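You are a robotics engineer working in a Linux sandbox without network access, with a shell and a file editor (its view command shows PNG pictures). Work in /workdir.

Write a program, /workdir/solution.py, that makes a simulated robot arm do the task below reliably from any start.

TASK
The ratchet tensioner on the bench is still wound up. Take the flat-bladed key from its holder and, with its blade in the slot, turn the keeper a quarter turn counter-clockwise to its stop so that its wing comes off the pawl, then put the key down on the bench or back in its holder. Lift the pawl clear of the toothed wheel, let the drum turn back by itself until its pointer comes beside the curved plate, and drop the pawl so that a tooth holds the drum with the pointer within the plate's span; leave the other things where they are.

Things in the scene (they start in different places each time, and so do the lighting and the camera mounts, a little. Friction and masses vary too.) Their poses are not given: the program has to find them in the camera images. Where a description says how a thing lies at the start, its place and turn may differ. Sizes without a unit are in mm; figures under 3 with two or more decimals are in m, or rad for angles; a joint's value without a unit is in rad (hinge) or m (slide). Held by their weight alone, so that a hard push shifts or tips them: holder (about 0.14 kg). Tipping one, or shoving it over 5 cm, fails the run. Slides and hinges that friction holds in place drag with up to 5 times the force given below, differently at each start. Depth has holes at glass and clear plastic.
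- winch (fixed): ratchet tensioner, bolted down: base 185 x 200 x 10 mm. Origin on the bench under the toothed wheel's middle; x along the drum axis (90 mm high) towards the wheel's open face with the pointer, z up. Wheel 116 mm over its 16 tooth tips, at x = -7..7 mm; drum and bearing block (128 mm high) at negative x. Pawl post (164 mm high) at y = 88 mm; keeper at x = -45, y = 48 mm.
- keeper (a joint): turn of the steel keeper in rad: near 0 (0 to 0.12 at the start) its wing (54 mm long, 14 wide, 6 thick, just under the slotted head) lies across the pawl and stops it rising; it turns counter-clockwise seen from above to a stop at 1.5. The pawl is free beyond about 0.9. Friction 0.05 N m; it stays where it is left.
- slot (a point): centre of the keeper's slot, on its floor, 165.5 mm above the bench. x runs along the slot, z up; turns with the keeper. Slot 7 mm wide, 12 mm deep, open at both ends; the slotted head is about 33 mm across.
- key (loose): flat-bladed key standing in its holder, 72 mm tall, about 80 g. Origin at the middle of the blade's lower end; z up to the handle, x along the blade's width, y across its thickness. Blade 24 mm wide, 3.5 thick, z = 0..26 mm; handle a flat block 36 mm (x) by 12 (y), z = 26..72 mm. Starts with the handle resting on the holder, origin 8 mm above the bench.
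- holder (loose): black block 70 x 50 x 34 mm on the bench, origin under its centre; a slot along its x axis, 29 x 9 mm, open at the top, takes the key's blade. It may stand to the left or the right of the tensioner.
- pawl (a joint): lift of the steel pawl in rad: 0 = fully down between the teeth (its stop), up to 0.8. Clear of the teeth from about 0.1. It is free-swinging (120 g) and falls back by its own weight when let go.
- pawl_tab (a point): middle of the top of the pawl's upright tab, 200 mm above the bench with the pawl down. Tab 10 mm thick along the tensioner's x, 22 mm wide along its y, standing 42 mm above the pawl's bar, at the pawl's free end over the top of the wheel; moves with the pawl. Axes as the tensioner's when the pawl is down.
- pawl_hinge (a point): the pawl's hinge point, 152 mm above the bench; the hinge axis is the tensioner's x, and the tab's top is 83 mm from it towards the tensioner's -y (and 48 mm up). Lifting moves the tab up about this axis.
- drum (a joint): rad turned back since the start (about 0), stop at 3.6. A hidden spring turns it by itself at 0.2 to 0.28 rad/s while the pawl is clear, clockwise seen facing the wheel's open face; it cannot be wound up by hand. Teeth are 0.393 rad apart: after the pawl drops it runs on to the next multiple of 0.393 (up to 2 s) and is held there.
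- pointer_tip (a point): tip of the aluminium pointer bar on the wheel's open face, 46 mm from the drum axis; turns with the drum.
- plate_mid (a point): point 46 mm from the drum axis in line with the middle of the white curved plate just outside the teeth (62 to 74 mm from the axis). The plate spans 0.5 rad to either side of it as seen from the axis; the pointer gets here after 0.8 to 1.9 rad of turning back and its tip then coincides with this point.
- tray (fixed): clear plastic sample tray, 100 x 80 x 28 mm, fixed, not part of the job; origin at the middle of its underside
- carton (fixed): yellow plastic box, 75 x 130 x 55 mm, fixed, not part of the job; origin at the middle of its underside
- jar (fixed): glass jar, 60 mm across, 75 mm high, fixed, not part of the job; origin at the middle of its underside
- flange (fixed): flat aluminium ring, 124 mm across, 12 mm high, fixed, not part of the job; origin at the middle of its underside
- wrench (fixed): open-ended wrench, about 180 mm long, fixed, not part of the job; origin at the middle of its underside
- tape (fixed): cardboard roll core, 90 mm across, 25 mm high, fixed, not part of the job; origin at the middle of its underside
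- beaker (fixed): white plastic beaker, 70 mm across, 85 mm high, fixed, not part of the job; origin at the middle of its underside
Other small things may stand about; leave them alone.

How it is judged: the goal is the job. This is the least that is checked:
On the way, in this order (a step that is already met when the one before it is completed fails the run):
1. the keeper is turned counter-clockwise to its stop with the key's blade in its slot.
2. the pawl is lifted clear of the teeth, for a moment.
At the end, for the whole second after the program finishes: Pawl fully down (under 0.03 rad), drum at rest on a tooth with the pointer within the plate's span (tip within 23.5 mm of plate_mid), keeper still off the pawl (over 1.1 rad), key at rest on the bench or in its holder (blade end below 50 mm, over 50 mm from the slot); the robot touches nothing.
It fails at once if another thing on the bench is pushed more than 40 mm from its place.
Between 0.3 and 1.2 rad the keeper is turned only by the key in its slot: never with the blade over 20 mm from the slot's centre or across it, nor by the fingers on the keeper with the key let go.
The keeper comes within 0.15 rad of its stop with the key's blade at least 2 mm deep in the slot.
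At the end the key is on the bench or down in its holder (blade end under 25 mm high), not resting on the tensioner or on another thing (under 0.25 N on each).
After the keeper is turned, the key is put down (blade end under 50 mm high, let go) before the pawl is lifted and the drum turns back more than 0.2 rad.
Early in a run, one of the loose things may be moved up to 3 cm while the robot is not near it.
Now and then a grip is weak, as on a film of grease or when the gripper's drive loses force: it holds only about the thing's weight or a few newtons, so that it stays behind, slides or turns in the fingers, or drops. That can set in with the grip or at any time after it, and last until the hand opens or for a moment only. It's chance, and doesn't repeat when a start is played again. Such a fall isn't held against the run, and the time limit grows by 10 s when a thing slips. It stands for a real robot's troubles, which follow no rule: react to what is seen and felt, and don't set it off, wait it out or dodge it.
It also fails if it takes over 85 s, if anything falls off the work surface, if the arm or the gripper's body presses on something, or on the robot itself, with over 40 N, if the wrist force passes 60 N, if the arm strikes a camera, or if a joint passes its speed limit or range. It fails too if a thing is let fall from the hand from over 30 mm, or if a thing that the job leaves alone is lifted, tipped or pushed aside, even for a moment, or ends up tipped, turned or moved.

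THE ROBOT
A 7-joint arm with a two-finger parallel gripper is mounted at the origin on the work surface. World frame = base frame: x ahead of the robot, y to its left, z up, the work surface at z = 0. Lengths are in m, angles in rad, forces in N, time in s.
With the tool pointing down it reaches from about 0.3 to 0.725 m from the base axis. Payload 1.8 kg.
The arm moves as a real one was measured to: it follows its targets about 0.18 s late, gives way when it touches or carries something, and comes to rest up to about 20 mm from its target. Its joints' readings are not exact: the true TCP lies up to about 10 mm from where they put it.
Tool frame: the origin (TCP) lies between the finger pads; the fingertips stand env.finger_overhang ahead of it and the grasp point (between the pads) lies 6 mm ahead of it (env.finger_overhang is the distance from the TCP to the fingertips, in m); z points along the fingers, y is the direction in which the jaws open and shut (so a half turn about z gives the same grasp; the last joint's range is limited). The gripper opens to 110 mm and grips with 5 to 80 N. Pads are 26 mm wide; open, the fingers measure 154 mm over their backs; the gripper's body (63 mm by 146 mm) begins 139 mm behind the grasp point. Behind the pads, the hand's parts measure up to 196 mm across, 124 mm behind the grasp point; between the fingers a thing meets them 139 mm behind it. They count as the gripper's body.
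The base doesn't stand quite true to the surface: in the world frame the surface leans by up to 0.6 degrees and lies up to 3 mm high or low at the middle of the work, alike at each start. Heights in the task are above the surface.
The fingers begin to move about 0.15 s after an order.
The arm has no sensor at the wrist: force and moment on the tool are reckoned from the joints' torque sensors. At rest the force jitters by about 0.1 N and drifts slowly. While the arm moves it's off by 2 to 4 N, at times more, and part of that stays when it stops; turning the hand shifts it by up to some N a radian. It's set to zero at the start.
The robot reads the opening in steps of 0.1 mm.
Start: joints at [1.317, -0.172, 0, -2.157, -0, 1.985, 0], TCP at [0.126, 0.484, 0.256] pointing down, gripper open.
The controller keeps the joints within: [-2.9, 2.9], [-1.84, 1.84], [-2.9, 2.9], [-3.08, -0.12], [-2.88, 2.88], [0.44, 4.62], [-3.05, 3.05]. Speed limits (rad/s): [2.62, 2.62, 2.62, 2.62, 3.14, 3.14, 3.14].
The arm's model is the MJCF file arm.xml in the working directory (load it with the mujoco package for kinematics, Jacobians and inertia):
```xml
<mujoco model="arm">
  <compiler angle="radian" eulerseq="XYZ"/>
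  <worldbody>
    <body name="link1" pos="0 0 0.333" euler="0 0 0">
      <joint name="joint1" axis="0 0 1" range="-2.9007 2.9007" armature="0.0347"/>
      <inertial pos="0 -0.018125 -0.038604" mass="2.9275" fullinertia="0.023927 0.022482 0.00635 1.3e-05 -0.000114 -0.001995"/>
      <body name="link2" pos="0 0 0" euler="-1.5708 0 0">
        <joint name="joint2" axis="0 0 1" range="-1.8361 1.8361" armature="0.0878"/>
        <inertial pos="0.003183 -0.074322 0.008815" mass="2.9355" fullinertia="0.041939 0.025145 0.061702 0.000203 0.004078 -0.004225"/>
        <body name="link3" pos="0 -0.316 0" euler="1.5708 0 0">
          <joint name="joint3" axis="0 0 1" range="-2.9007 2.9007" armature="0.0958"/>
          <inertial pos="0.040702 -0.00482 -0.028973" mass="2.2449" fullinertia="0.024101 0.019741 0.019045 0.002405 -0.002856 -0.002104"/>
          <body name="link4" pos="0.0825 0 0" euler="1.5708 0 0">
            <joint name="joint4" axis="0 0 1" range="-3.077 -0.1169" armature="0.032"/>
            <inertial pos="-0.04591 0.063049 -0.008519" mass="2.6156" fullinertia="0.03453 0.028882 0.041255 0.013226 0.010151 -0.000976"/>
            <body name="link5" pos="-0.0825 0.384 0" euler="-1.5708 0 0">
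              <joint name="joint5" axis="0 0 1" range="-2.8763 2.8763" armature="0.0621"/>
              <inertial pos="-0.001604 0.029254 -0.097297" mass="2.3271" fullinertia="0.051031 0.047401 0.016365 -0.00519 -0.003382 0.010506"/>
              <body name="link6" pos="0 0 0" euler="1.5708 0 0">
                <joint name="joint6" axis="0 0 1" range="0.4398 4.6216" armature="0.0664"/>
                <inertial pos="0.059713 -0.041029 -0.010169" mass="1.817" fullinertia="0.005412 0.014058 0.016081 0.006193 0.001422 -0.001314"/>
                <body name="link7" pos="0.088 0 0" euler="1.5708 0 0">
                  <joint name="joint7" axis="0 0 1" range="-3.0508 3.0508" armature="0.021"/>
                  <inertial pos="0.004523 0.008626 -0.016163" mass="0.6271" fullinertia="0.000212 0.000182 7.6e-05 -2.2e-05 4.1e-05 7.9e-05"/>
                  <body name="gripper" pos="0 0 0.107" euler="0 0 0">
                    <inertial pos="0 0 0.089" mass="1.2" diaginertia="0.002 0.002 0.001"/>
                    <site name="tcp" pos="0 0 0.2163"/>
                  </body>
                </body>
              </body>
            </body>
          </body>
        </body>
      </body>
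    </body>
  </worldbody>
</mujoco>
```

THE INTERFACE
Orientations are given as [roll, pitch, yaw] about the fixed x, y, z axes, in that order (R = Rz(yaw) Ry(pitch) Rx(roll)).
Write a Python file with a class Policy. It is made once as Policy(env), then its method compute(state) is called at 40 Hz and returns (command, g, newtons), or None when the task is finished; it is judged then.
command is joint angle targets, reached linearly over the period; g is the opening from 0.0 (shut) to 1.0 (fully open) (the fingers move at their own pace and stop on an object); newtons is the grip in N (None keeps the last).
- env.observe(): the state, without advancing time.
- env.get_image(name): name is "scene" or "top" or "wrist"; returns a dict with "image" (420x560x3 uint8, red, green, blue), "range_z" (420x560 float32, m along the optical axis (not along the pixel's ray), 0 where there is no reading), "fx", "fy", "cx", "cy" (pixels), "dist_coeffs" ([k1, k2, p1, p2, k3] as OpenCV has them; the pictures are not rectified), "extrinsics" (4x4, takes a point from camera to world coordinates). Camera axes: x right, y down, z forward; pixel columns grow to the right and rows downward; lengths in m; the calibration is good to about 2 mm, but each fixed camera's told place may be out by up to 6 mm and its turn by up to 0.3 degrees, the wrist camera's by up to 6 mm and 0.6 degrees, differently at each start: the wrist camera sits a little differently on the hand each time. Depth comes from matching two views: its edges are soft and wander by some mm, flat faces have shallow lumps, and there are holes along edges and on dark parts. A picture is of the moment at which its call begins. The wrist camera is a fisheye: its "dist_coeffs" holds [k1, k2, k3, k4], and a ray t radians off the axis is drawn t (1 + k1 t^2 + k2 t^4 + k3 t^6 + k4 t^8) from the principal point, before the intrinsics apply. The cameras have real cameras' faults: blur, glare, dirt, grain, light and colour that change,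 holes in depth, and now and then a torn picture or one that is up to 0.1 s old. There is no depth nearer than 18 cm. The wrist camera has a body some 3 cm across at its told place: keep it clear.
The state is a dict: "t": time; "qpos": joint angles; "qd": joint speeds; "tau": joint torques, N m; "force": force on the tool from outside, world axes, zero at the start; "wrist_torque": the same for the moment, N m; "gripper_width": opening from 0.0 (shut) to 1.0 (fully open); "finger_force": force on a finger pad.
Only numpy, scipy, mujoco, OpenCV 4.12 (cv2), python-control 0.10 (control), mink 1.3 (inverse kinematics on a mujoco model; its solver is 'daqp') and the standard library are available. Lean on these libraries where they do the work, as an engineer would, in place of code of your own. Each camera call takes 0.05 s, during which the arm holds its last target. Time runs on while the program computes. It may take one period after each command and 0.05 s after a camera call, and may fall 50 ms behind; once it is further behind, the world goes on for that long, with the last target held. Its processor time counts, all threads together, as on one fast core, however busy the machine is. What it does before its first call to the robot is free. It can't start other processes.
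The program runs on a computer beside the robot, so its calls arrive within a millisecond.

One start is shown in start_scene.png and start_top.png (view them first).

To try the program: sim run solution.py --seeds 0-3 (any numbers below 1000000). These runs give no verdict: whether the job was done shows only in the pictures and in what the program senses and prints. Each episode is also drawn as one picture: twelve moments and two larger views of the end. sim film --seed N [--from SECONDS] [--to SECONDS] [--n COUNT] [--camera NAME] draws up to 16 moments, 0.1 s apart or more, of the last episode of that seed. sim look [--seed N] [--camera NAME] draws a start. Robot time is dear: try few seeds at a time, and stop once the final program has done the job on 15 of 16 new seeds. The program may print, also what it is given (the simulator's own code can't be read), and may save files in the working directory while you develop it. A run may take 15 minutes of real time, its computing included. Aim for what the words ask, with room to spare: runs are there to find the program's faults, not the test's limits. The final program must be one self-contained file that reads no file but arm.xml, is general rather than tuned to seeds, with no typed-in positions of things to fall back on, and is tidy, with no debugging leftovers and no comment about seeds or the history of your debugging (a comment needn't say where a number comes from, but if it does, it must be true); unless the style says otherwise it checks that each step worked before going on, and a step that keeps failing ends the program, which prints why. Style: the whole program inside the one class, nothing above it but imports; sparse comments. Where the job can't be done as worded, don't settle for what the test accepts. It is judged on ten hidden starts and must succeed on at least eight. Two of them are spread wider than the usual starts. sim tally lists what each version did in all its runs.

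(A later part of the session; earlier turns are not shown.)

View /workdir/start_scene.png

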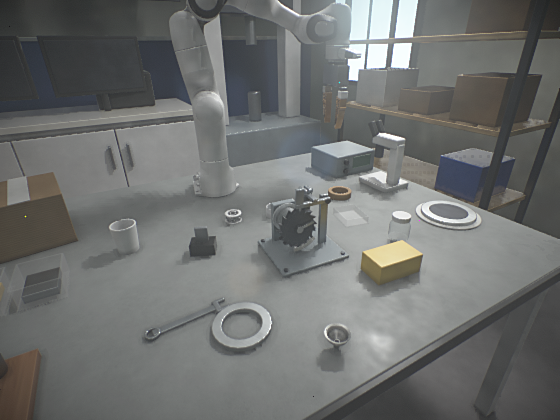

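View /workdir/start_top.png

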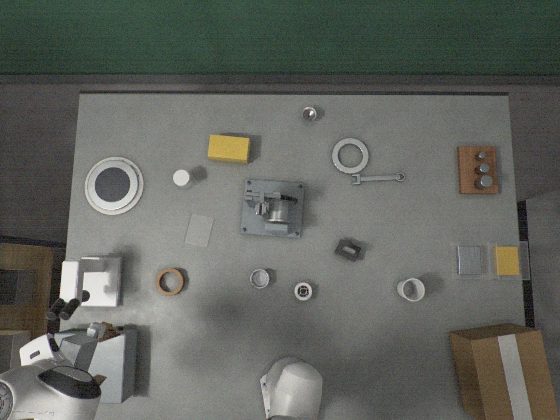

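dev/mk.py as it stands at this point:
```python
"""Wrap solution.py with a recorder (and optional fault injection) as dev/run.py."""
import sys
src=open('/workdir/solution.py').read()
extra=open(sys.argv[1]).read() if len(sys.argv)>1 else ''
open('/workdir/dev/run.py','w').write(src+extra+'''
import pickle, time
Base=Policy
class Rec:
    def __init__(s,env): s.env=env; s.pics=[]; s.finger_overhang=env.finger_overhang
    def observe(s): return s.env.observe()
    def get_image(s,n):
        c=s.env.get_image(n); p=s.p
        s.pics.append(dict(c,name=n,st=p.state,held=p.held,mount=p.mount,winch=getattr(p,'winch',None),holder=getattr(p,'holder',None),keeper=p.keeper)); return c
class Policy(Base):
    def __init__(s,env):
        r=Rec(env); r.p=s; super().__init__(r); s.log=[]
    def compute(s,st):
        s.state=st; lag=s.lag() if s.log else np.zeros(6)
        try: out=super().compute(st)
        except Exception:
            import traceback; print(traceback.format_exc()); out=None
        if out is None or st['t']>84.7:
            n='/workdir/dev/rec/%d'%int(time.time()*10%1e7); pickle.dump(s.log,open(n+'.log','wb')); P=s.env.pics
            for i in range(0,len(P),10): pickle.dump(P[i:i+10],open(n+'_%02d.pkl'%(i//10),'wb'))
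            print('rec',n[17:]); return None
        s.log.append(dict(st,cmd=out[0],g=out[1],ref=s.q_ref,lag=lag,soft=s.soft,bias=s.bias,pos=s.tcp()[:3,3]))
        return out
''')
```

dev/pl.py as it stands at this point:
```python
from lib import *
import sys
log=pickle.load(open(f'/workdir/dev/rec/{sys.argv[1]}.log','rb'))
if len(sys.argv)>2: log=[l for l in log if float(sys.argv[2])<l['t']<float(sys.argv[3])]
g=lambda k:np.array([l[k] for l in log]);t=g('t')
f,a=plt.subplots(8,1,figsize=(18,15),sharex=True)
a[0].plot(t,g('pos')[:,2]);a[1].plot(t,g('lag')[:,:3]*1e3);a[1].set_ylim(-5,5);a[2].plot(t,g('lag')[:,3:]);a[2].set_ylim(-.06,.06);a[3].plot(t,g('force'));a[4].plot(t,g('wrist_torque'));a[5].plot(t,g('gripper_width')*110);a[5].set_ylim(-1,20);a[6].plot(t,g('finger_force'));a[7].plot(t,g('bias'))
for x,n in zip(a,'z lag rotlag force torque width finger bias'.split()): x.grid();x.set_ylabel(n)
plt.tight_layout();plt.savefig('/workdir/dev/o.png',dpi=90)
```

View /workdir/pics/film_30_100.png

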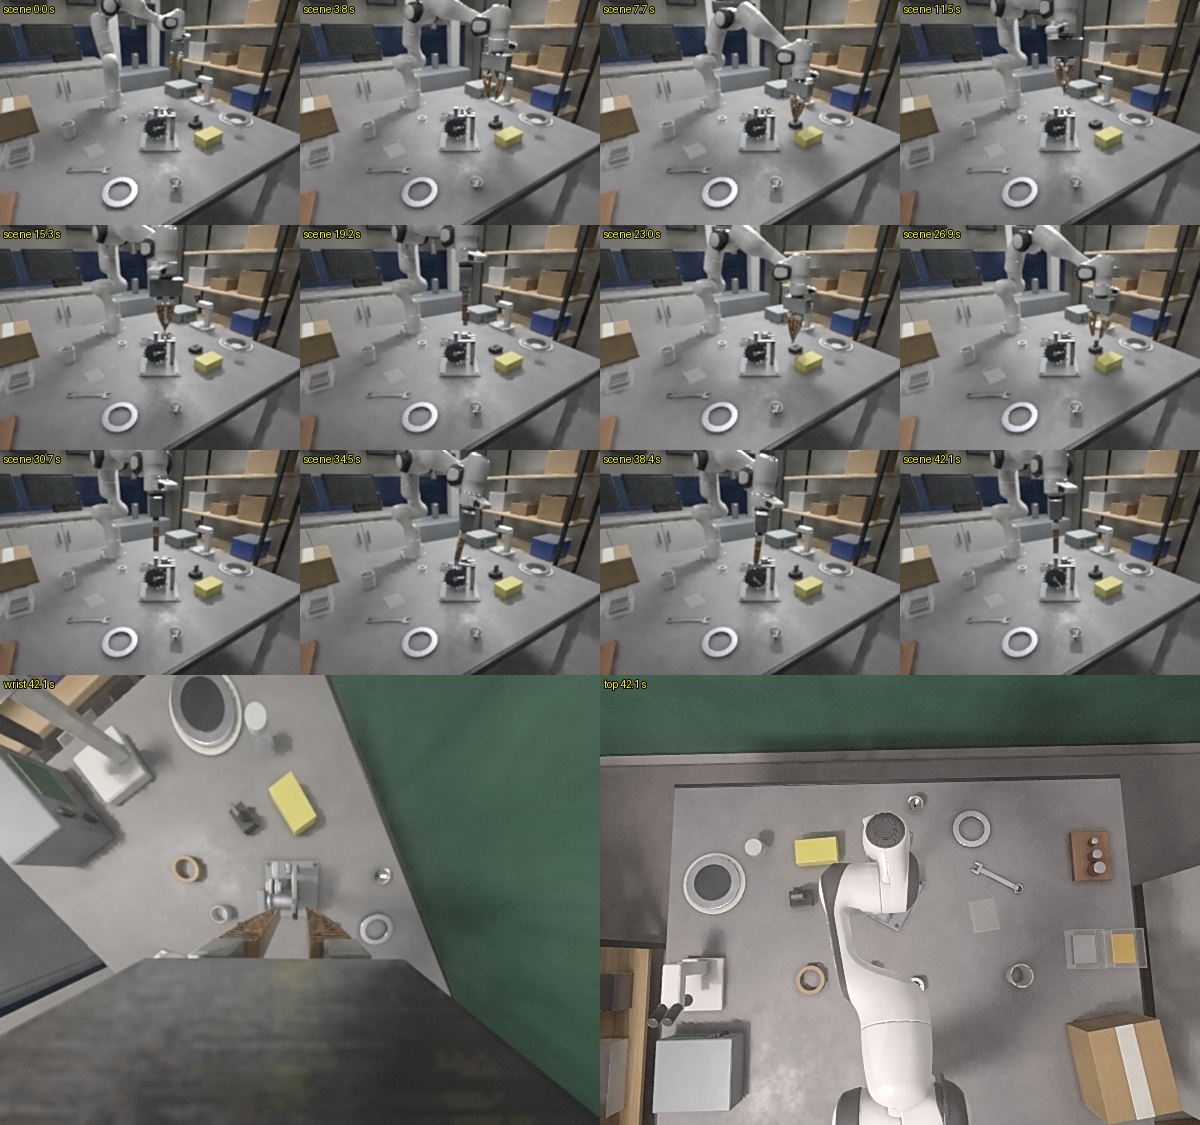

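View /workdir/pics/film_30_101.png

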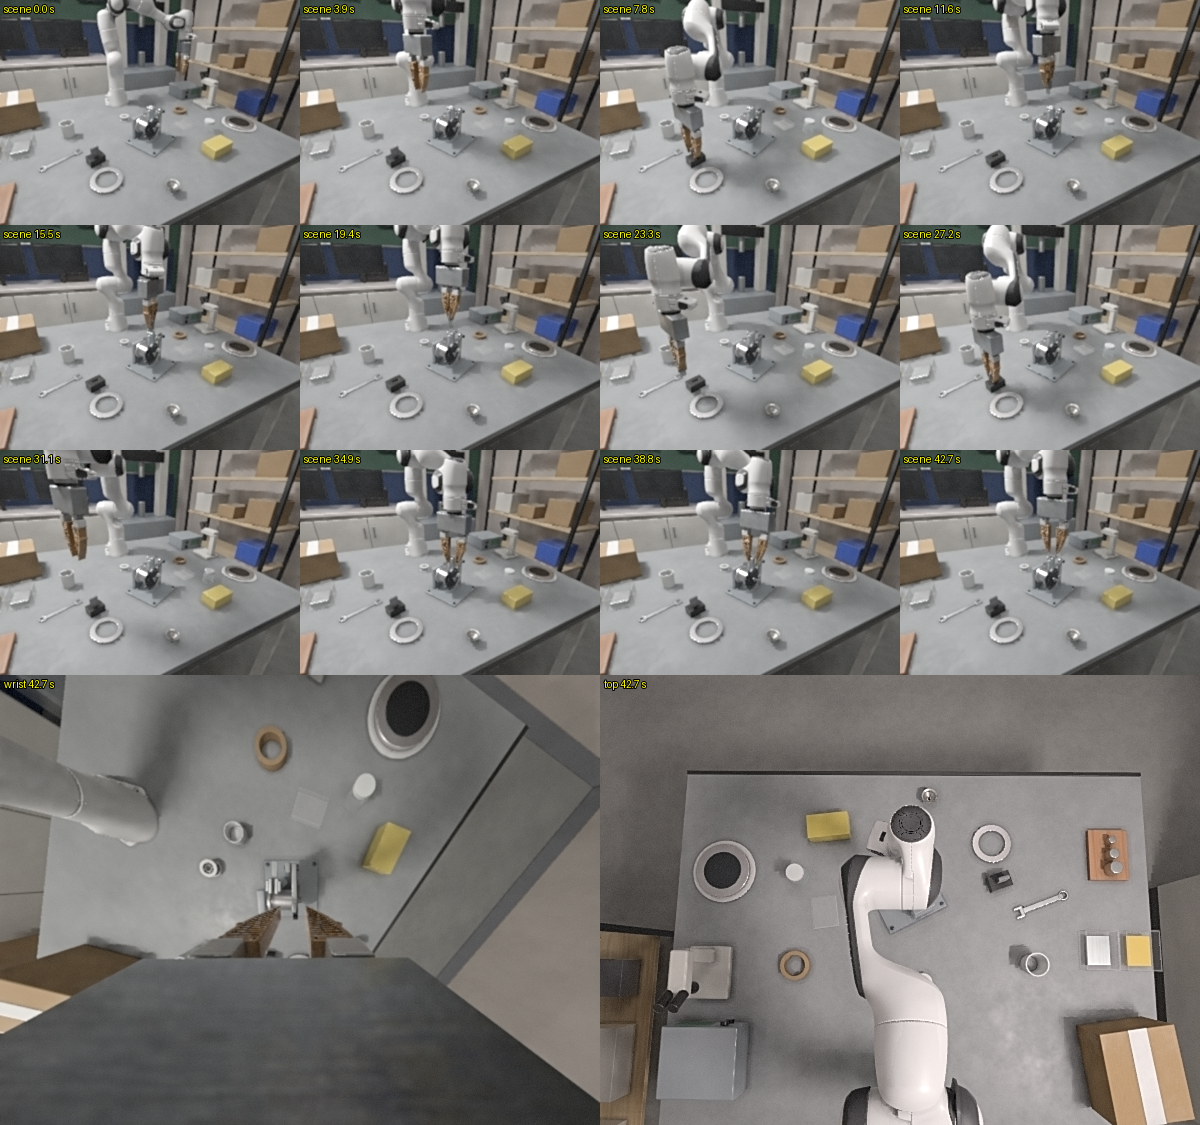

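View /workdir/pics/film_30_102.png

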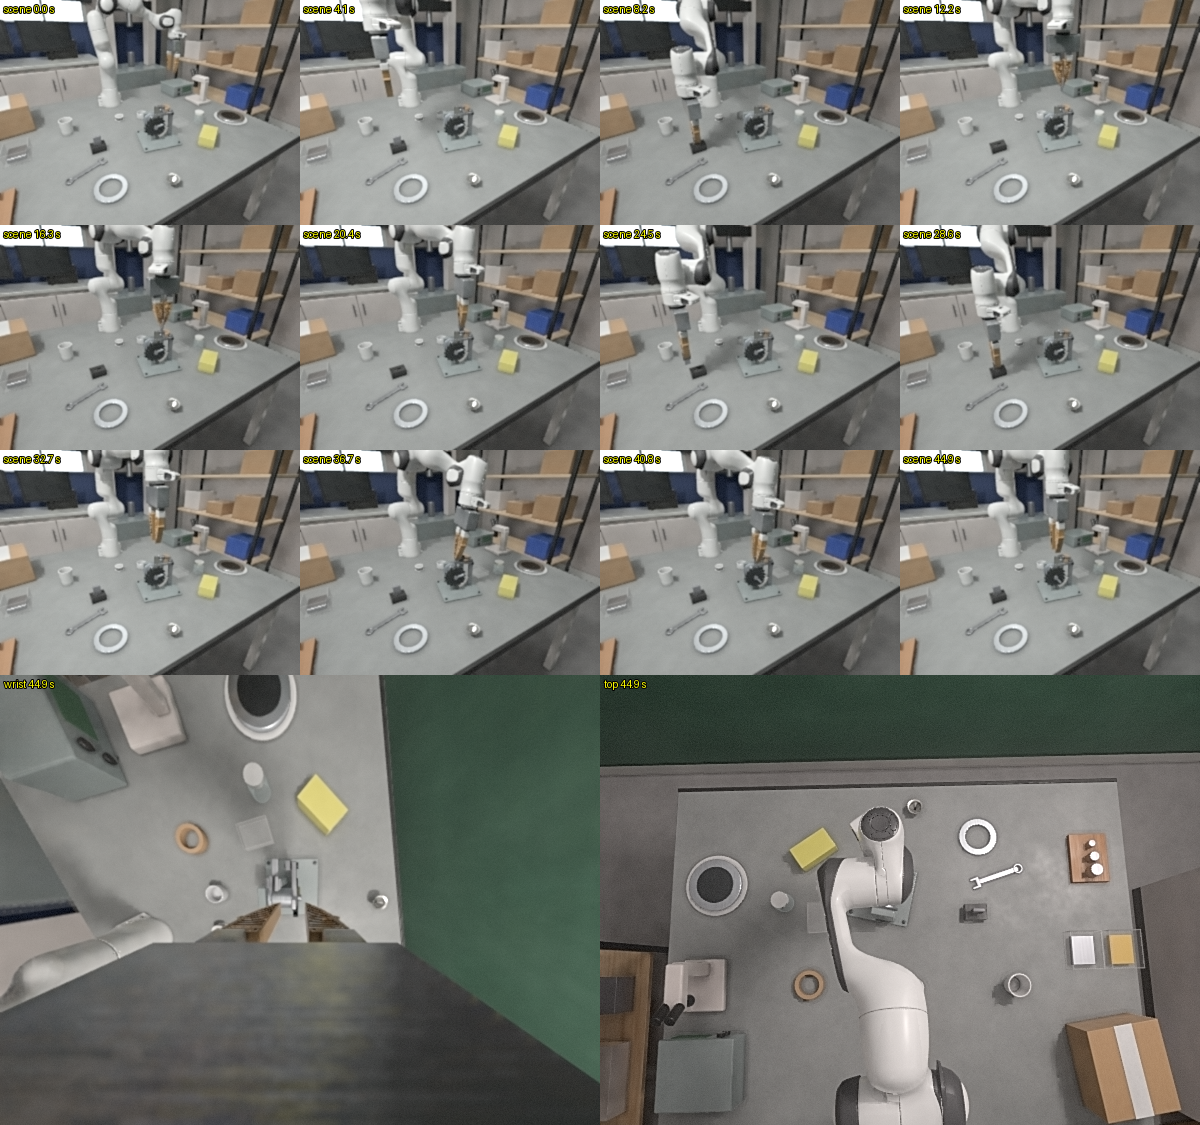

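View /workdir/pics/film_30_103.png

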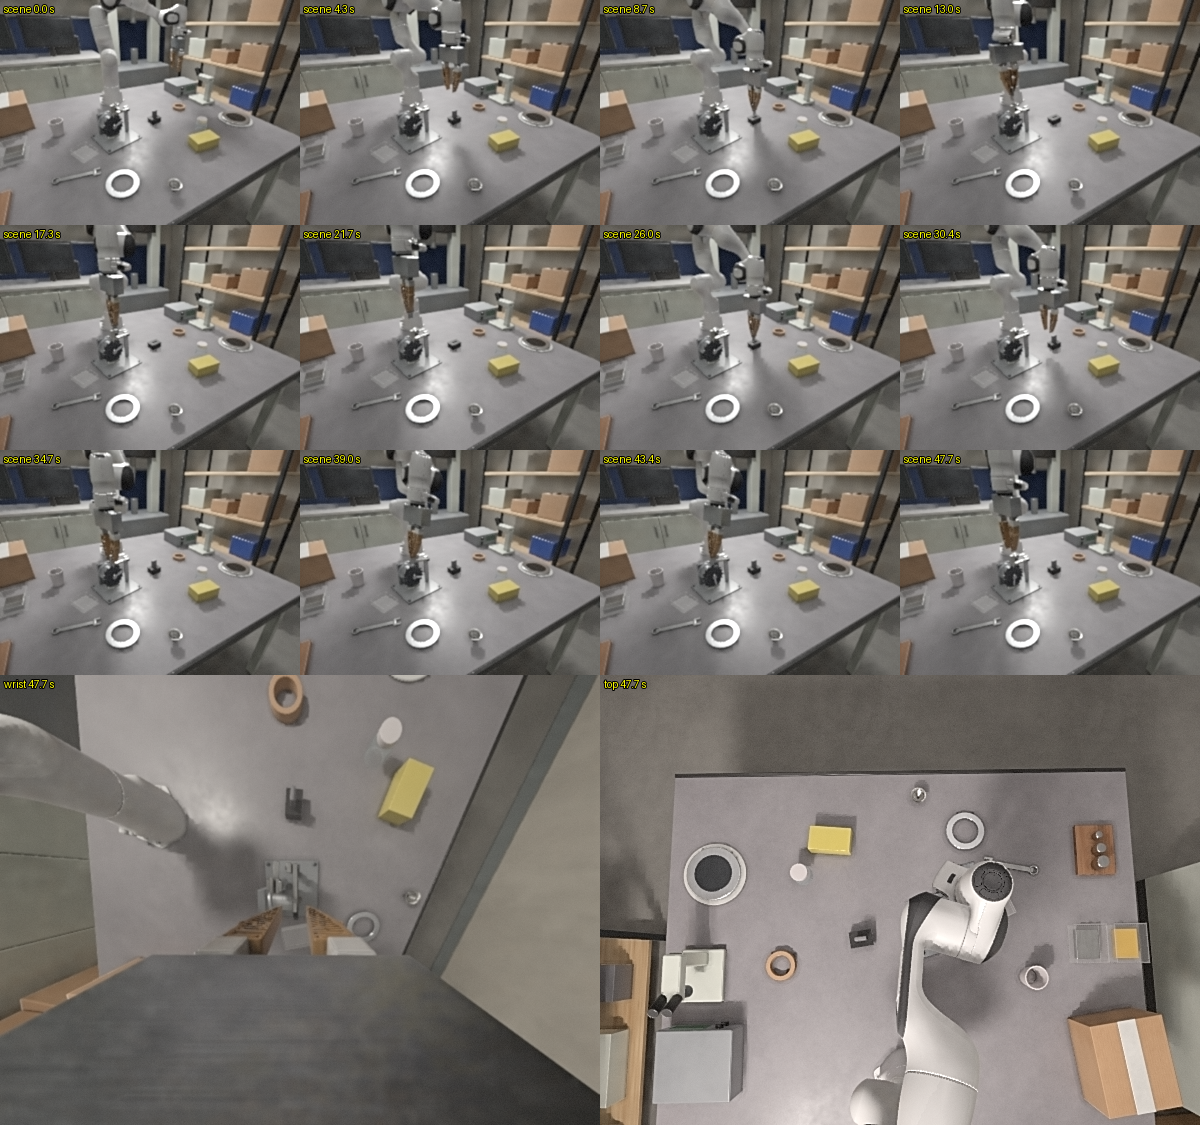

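```bash
cd /workdir && sim film --seed 100 --from 41.5 --to 42.1 --n 1 --camera scene; sim film --seed 101 --from 42 --to 42.6 --n 1 --camera scene; sim film --seed 102 --from 44.2 --to 44.8 --n 1 --camera scene; sim film --seed 103 --from 47 --to 47.6 --n 1 --camera scene; ls -t pics | head -5; python -c "
import cv2,glob,os
for f in sorted(glob.glob('pics/*'),key=os.path.getmtime)[-4:]: print(f,cv2.imread(f).shape)"
```

```text
picture: /workdir/pics/part_3_100.png
picture: /workdir/pics/part_4_101.png
picture: /workdir/pics/part_5_102.png
picture: /workdir/pics/part_6_103.png
part_6_103.png
part_5_102.png
part_4_101.png
part_3_100.png
film_30_103.png
pics/part_3_100.png (450, 1200, 3)
pics/part_4_101.png (450, 1200, 3)
pics/part_5_102.png (450, 1200, 3)
pics/part_6_103.png (450, 1200, 3)
```

View /workdir/pics/part_3_100.png

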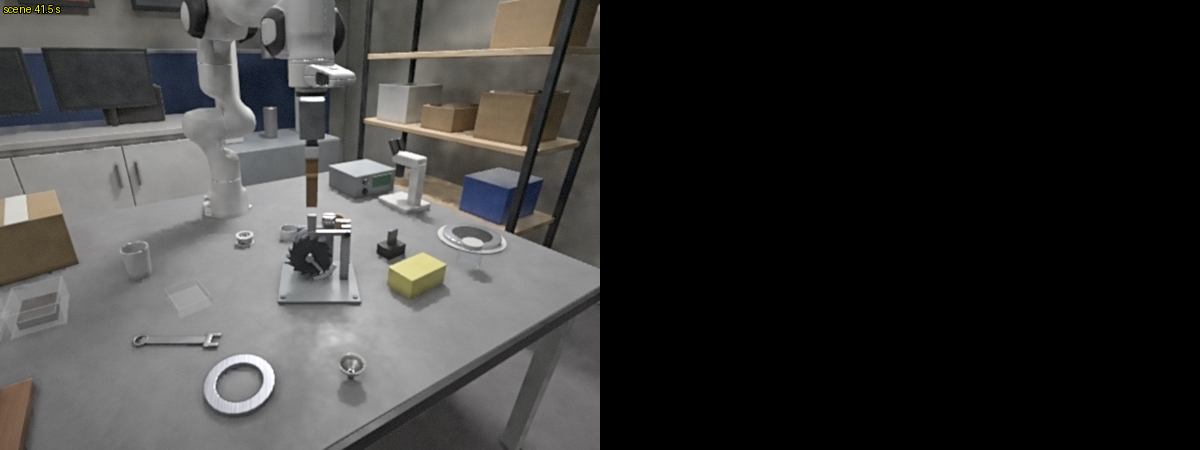

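```bash
cd /workdir && cat > dev/zoom.py <<'E'
"""python dev/zoom.py seed:t ...  -> magnified wheel at the end of each run, dev/o.png"""
import sys,subprocess,cv2,numpy as np
tiles=[]
for a in sys.argv[1:]:
    seed,t=a.split(':'); t=float(t)
    out=subprocess.run(f'sim film --seed {seed} --from {t-0.9:.1f} --to {t-0.1:.1f} --n 4 --camera scene',shell=True,capture_output=True,text=True).stdout
    im=cv2.imread(out.split('picture: ')[1].strip()).astype(np.float32)
    h,w=450,600
    fr=[im[i:i+h,j:j+w] for i in range(0,im.shape[0],h) for j in range(0,im.shape[1],w)]
    m=np.mean([f for f in fr if f.mean()>5],0)
    g=cv2.GaussianBlur(m.mean(-1),(0,0),9); g[:225]=g[320:]=255; g[:,:205]=g[:,385:]=255
    y,x=np.unravel_index(g.argmin(),g.shape)
    c=m[y-60:y+50,x-50:x+60]
    c=cv2.resize(c,(550,550),interpolation=cv2.INTER_CUBIC)
    grey=c.mean(-1,keepdims=True); c=(grey+2.0*(c-grey))*1.25
    c=c.clip(0,255).astype(np.uint8).copy(); cv2.putText(c,seed,(5,25),0,.8,(0,255,255),2); tiles.append(c)
while len(tiles)%2: tiles.append(tiles[0]*0)
cv2.imwrite('/workdir/dev/o.png',np.vstack([np.hstack(tiles[i:i+2]) for i in range(0,len(tiles),2)]))
E
python dev/zoom.py 100:42.1 101:42.6 102:44.8 103:47.6
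```

View /workdir/dev/o.png

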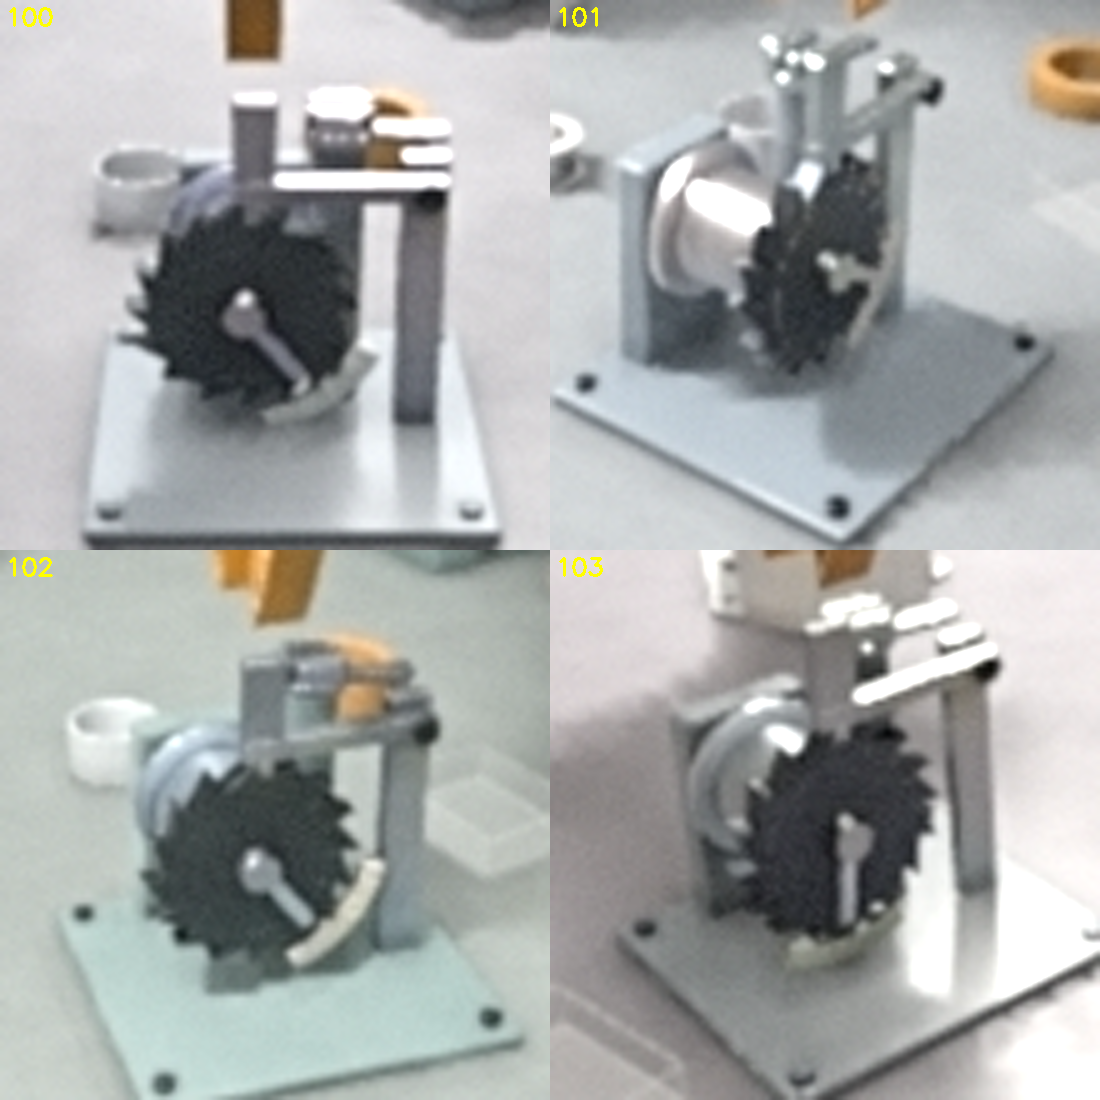

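```bash
cd /workdir && cat dev/inj.py; . dev/inj.sh; inj "s.held is not None and s.keeper>1.4 and np.hypot(*(s.tcp()-s.slot())[:2,3])>.06"; sim run dev/run.py --seeds 9
```

```text

class Policy(Policy):
    fired=None
    def compute(s,st):
        out=super().compute(st)
        if out is None: return None
        if s.fired is None and TRIG(s): s.fired=st['t']; s.say('INJECT')
        if s.fired is not None and st['t']<s.fired+.25: out=(out[0],.2,out[2])
        return out
seed 9: ran (42.07 s, 1.39 s of it while the program computed)
  peaks (forces smoothed over 0.04 s; joint_speed as a share of its limit): {'wrist_N': 4.06, 'joint_speed': 0.51}
  printed:
      4.6 s    holder [585.2 247.8   0.9] 1.585 True
     10.7 s    slot [537.  -38.2 165.7] yaw -0.194 keeper 0.082 pawl -0.004
     12.5 s  the key sits 3 mm and 0.01 rad off its place in the fingers
     12.5 s    slot [536.3 -36.4 165.5] yaw -0.187 keeper 0.090 pawl -0.005
     14.6 s    touch -0.3
     18.2 s    felt True
     19.9 s    slot [535.4 -38.1 165.1] yaw -0.191 keeper 1.457 pawl -0.005
     19.9 s  keeper at 1.46 rad
     20.9 s  INJECT
     22.7 s  the key slipped from the fingers
     25.1 s    holder [5.840e+02 2.489e+02 2.000e-01] 1.576 True
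     25.1 s    key (array([0.517, 0.398, 0.016]), array([-0.99,  0.1 ,  0.02]))
     25.1 s  key at rest on the bench
     29.1 s    slot [534.8 -38.5 164.4] yaw -0.185 keeper 1.471 pawl -0.004
     37.9 s    drum at drop 1.40 for 1.37
     40.4 s    slot [534.8 -38.7 164.5] yaw -0.186 keeper 1.527 pawl -0.004
     40.4 s  pawl down, drum at 1.57 rad (pointer 1.64), plate at 1.50 rad
     40.4 s  done
    rec 2213782
seed 9 drawn, picture: /workdir/pics/film_31_9.png
1 run
```

```bash
cd /workdir && sim run solution.py --seeds 104-107
```

```text
seed 104: ran (43.62 s, 1.29 s of it while the program computed)
  peaks (forces smoothed over 0.04 s; joint_speed as a share of its limit): {'wrist_N': 6.57, 'joint_speed': 0.57}
  printed:
     19.8 s  keeper at 1.50 rad
     28.9 s  key back in its holder
     41.9 s  pawl down, drum at 1.18 rad (pointer 1.18), plate at 1.20 rad
     41.9 s  done
seed 105: ran (68.55 s, 2.3 s of it while the program computed)
  peaks (forces smoothed over 0.04 s; joint_speed as a share of its limit): {'wrist_N': 6.03, 'joint_speed': 0.64}
  printed:
     21.4 s  keeper at 1.49 rad
     29.7 s  key back in its holder
     40.0 s  the pawl came down early, the drum is at -0.00 rad
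     46.6 s  the pawl came down early, the drum is at -0.00 rad
     53.3 s  the pawl came down early, the drum is at -0.00 rad
     59.9 s  the pawl came down early, the drum is at 0.01 rad
     66.9 s  the pawl came down early, the drum is at -0.00 rad
     66.9 s  stopping: the drum could not be brought to the plate
seed 106: ran (44.52 s, 1.29 s of it while the program computed)
  peaks (forces smoothed over 0.04 s; joint_speed as a share of its limit): {'wrist_N': 5.33, 'joint_speed': 0.48}
  printed:
     20.4 s  keeper at 1.51 rad
     28.8 s  key back in its holder
     42.8 s  pawl down, drum at 1.57 rad (pointer 1.52), plate at 1.50 rad
     42.8 s  done
seed 107: ran (45.2 s, 1.2 s of it while the program computed)
  peaks (forces smoothed over 0.04 s; joint_speed as a share of its limit): {'wrist_N': 7.54, 'joint_speed': 0.66}
  printed:
     22.4 s  keeper at 1.53 rad
     25.2 s  the key sits 3 mm and 0.03 rad off its place in the fingers
     30.3 s  key back in its holder
     43.5 s  pawl down, drum at 1.18 rad (pointer 1.23), plate at 1.04 rad
     43.5 s  done
seed 104 drawn, picture: /workdir/pics/film_35_104.png
seed 105 drawn, picture: /workdir/pics/film_35_105.png
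seed 106 drawn, picture: /workdir/pics/film_35_106.png
seed 107 drawn, picture: /workdir/pics/film_35_107.png
4 run
```

```bash
cd /workdir && sim film --seed 105 --from 33 --to 40 --n 8 --camera scene; python dev/zoom.py 104:43.6 105:68.5 106:44.5 107:45.2
```

View /workdir/pics/film_35_105.png

View /workdir/dev/o.png

```text
picture: /workdir/pics/part_11_105.png
```

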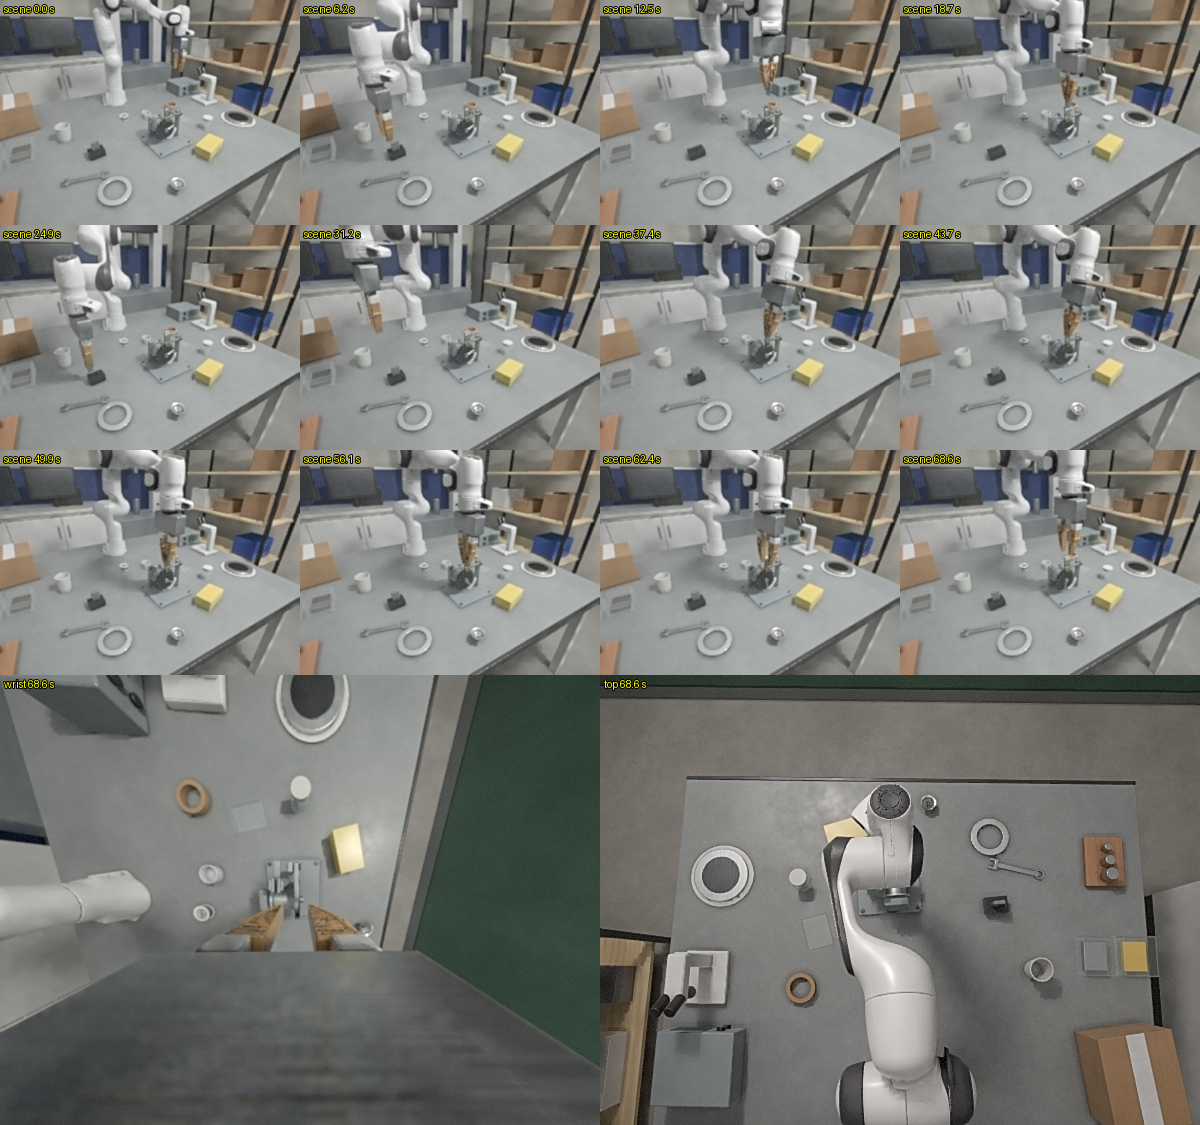

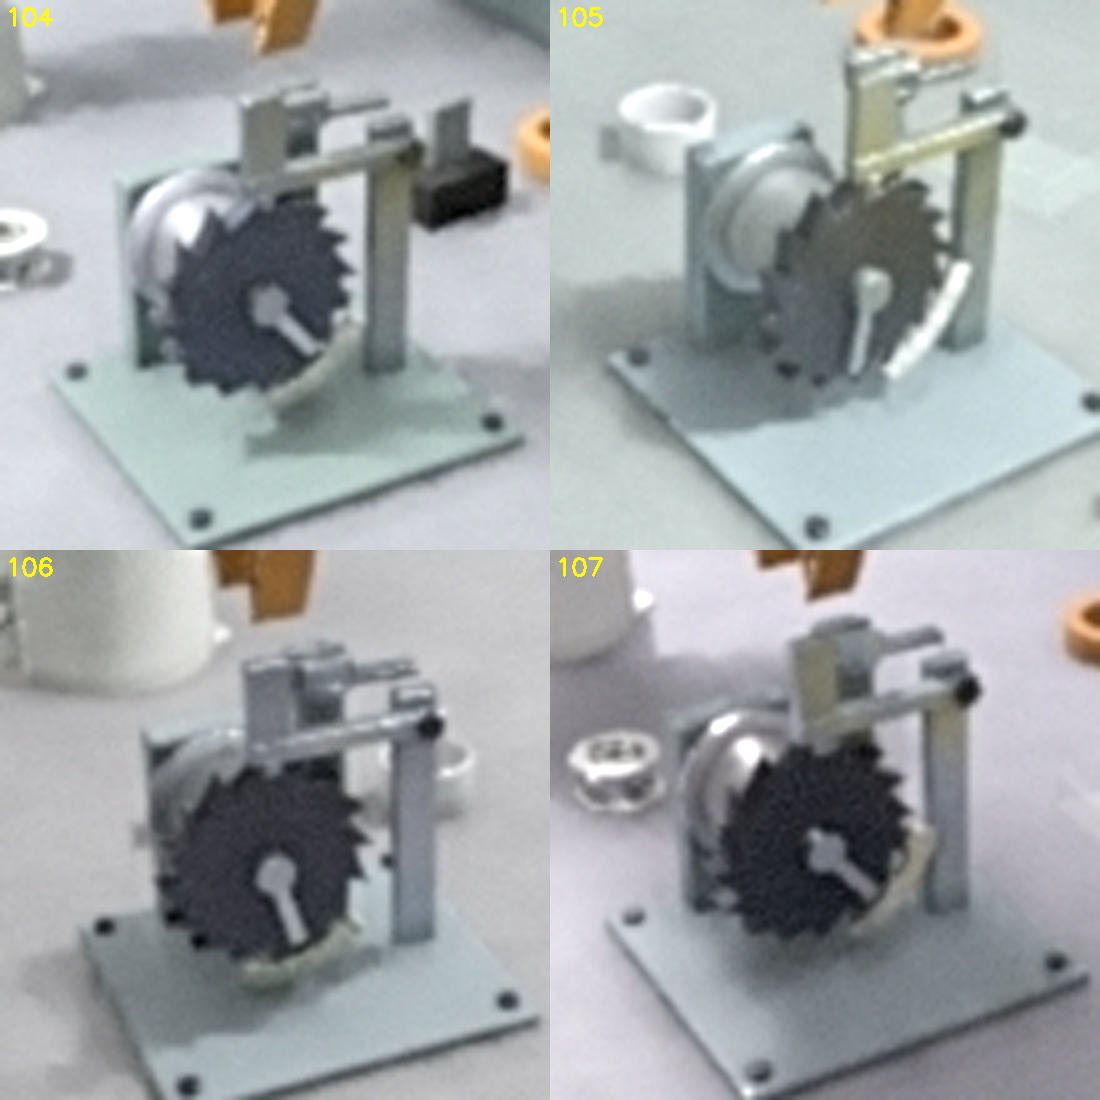

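```bash
cd /workdir && python dev/mk.py dev/verb.py; sim run dev/run.py --seeds 105; cat dev/t11.py; cat dev/t15.py; cat dev/lib.py; ls dev/rec | sed 's/[_.].*//' | uniq -c
```

```text
seed 105: ran (69.59 s, 2.02 s of it while the program computed)
  peaks (forces smoothed over 0.04 s; joint_speed as a share of its limit): {'wrist_N': 5.54, 'joint_speed': 0.64}
  printed:
      5.7 s    holder [ 533.2 -281.    -1.1] 1.764 True
     12.1 s  the key sits 6 mm and 0.05 rad off its place in the fingers
     12.1 s    slot [574.7  82.1 165.9] yaw 0.081 keeper 0.094 pawl 0.001
     13.8 s    slot [573.7  82.8 166. ] yaw 0.082 keeper 0.097 pawl 0.001
     16.1 s    touch -0.3
     19.9 s    felt True
     21.6 s    slot [572.1  81.4 164.9] yaw 0.077 keeper 1.453 pawl -0.001
     21.6 s  keeper at 1.45 rad
     24.6 s    holder [ 534.3 -280.4   -1.6] 1.678 True
     27.9 s    touch 8.4
     30.0 s    holder [ 532.8 -280.6   -1.5] 1.632 True
     30.0 s  key back in its holder
     34.3 s    slot [571.6  80.5 165.1] yaw 0.089 keeper 1.522 pawl 0.002
     38.2 s    drum at drop 0.05 for 0.59
     40.2 s    slot [571.4  80.3 165. ] yaw 0.085 keeper 1.521 pawl 0.001
     40.2 s  the pawl came down early, the drum is at -0.00 rad
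     41.2 s    slot [571.4  80.6 165. ] yaw 0.089 keeper 1.519 pawl -0.000
     44.9 s    drum at drop 0.04 for 0.59
     47.0 s    slot [571.2  80.2 165.1] yaw 0.089 keeper 1.501 pawl 0.001
     47.0 s  the pawl came down early, the drum is at -0.00 rad
     48.0 s    slot [571.6  80.8 165. ] yaw 0.082 keeper 1.515 pawl 0.001
     51.6 s    drum at drop 0.02 for 0.59
     53.8 s    slot [571.4  80.5 165. ] yaw 0.088 keeper 1.472 pawl 0.001
     53.8 s  the pawl came down early, the drum is at -0.00 rad
     54.8 s    slot [571.5  80.6 165. ] yaw 0.089 keeper 1.520 pawl 0.001
     58.5 s    drum at drop 0.03 for 0.59
     60.7 s    slot [571.4  80.5 165. ] yaw 0.086 keeper 1.467 pawl 0.001
     60.7 s  the pawl came down early, the drum is at 0.00 rad
     61.7 s    slot [571.4  80.6 165. ] yaw 0.084 keeper 1.527 pawl 0.003
     65.8 s    drum at drop 0.04 for 0.59
     67.9 s    slot [571.4  80.2 165. ] yaw 0.087 keeper 1.508 pawl 0.001
     67.9 s  the pawl came down early, the drum is at -0.01 rad
     67.9 s  stopping: the drum could not be brought to the plate
    rec 2217031
seed 105 drawn, picture: /workdir/pics/film_36_105.png
1 run
from t6 import *
for n in (2187131,2187167):
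    log,P=load(n);p=Policy(Env(P));p.state=log[0];p.anchor();p.survey();W=[c for c in P if c['name']=='wrist'][3:]
    for c in zip(W[::2],W[1::2]):
        p.env=Env(c);p.state=c[0]['st'];p.held=c[0]['held'];p.anchor();v=p.shoot('wrist',2);z=p.tcp()[2,3];t=time.process_time();o=''
        if p.held is not None: p.see_key_in_hand(v)
        if z>.2: p.see_winch(v);o=np.round(p.slot()[:3,3]*1e3,1),round(p.keeper,3),round(p.pawl,3)
        elif p.held is None:
            k=p.see_key_in_holder(True);p.key_place=k[:3,3];k2=p.spot_key(v);o=np.round(k[:3,3]*1e3,1),round(p.heading(k),3),np.round(k2[:3,3]*1e3,1),p.in_holder(k2)
        elif z>.1: o=p.see_holder(v,p.holder),np.round(p.holder[:3,3]*1e3,1),p.heading(p.holder)
        print(round(p.state['t'],1),o,round(time.process_time()-t,2))
from t6 import *
# false positives: hide the real key from the search
class Q(Policy):
    def loose_points(s,v,b):
        P=super().loose_points(v,b);return P[np.linalg.norm(P-s.hide,axis=1)>.09]
    def judge_key(s,v,b,P,k):
        q=super().judge_key(v,b,P,k);s.top=max(s.top,q);return q
for n in (2199702,2198612,2198513,2198446,2187131,2187167):
  log,P=load(n);p=Q(Env(P));p.state=log[0];p.anchor();p.survey();W=[c for c in P if c['name']=='wrist'][3:];o=[]
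  for c in list(zip(W[::2],W[1::2]))[1:]:
    p.env=Env(c);p.state=c[0]['st'];p.held=c[0]['held'];p.winch=c[0]['winch'];p.holder=c[0]['holder'];p.keeper=c[0]['keeper'];p.anchor();v=p.shoot('wrist',2);T=p.tcp()
    p.hide=(np.array([.57,-.07,0]) if n==2199702 else p.holder[:3,3]+[0,0,.03]) if not(n==2198612 and 18<p.state['t']<20) else p.slot()[:3,3];p.key_place=T[:3,3];p.top=-9
    if T[2,3]>.12: p.spot_key(v);o.append(round(float(p.top),2))
  print(n,o)
import pickle,glob,cv2,numpy as np
import matplotlib; matplotlib.use('Agg'); import matplotlib.pyplot as plt
def rays(c):
    v,u=np.mgrid[:420,:560]; uv=np.stack([u,v],-1).reshape(-1,1,2).astype(float)
    K=np.array([[c['fx'],0,c['cx']],[0,c['fy'],c['cy']],[0,0,1]])
    f=cv2.fisheye.undistortPoints if len(c['dist_coeffs'])==4 else cv2.undistortPoints
    n=f(uv,K,c['dist_coeffs']).reshape(420,560,2)
    return np.dstack([n,np.ones((420,560))])
def cloud(c,E=None):
    E=c['extrinsics'] if E is None else E
    P=(rays(c)*c['range_z'][...,None])@E[:3,:3].T+E[:3,3]
    P[c['range_z']<=0]=np.nan
    return P
def proj(c,P,E=None):
    E=c['extrinsics'] if E is None else E
    X=(np.asarray(P,float).reshape(-1,3)-E[:3,3])@E[:3,:3]
    K=np.array([[c['fx'],0,c['cx']],[0,c['fy'],c['cy']],[0,0,1]])
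    if len(c['dist_coeffs'])==4: return cv2.fisheye.projectPoints(X[:,None],np.zeros(3),np.zeros(3),K,c['dist_coeffs'])[0][:,0]
    return cv2.projectPoints(X,np.zeros(3),np.zeros(3),K,c['dist_coeffs'])[0][:,0]
def load(n):
    return pickle.load(open(f'/workdir/dev/rec/{n}.log','rb')),[c for f in sorted(glob.glob(f'/workdir/dev/rec/{n}_*')) for c in pickle.load(open(f,'rb'))]
      8 2187131
      8 2187167
      9 2198446
      9 2198513
     10 2198612
      5 2199702
     12 2202561
      4 2203816
     13 2209632
      8 2210620
     11 2213782
     15 2217031
```

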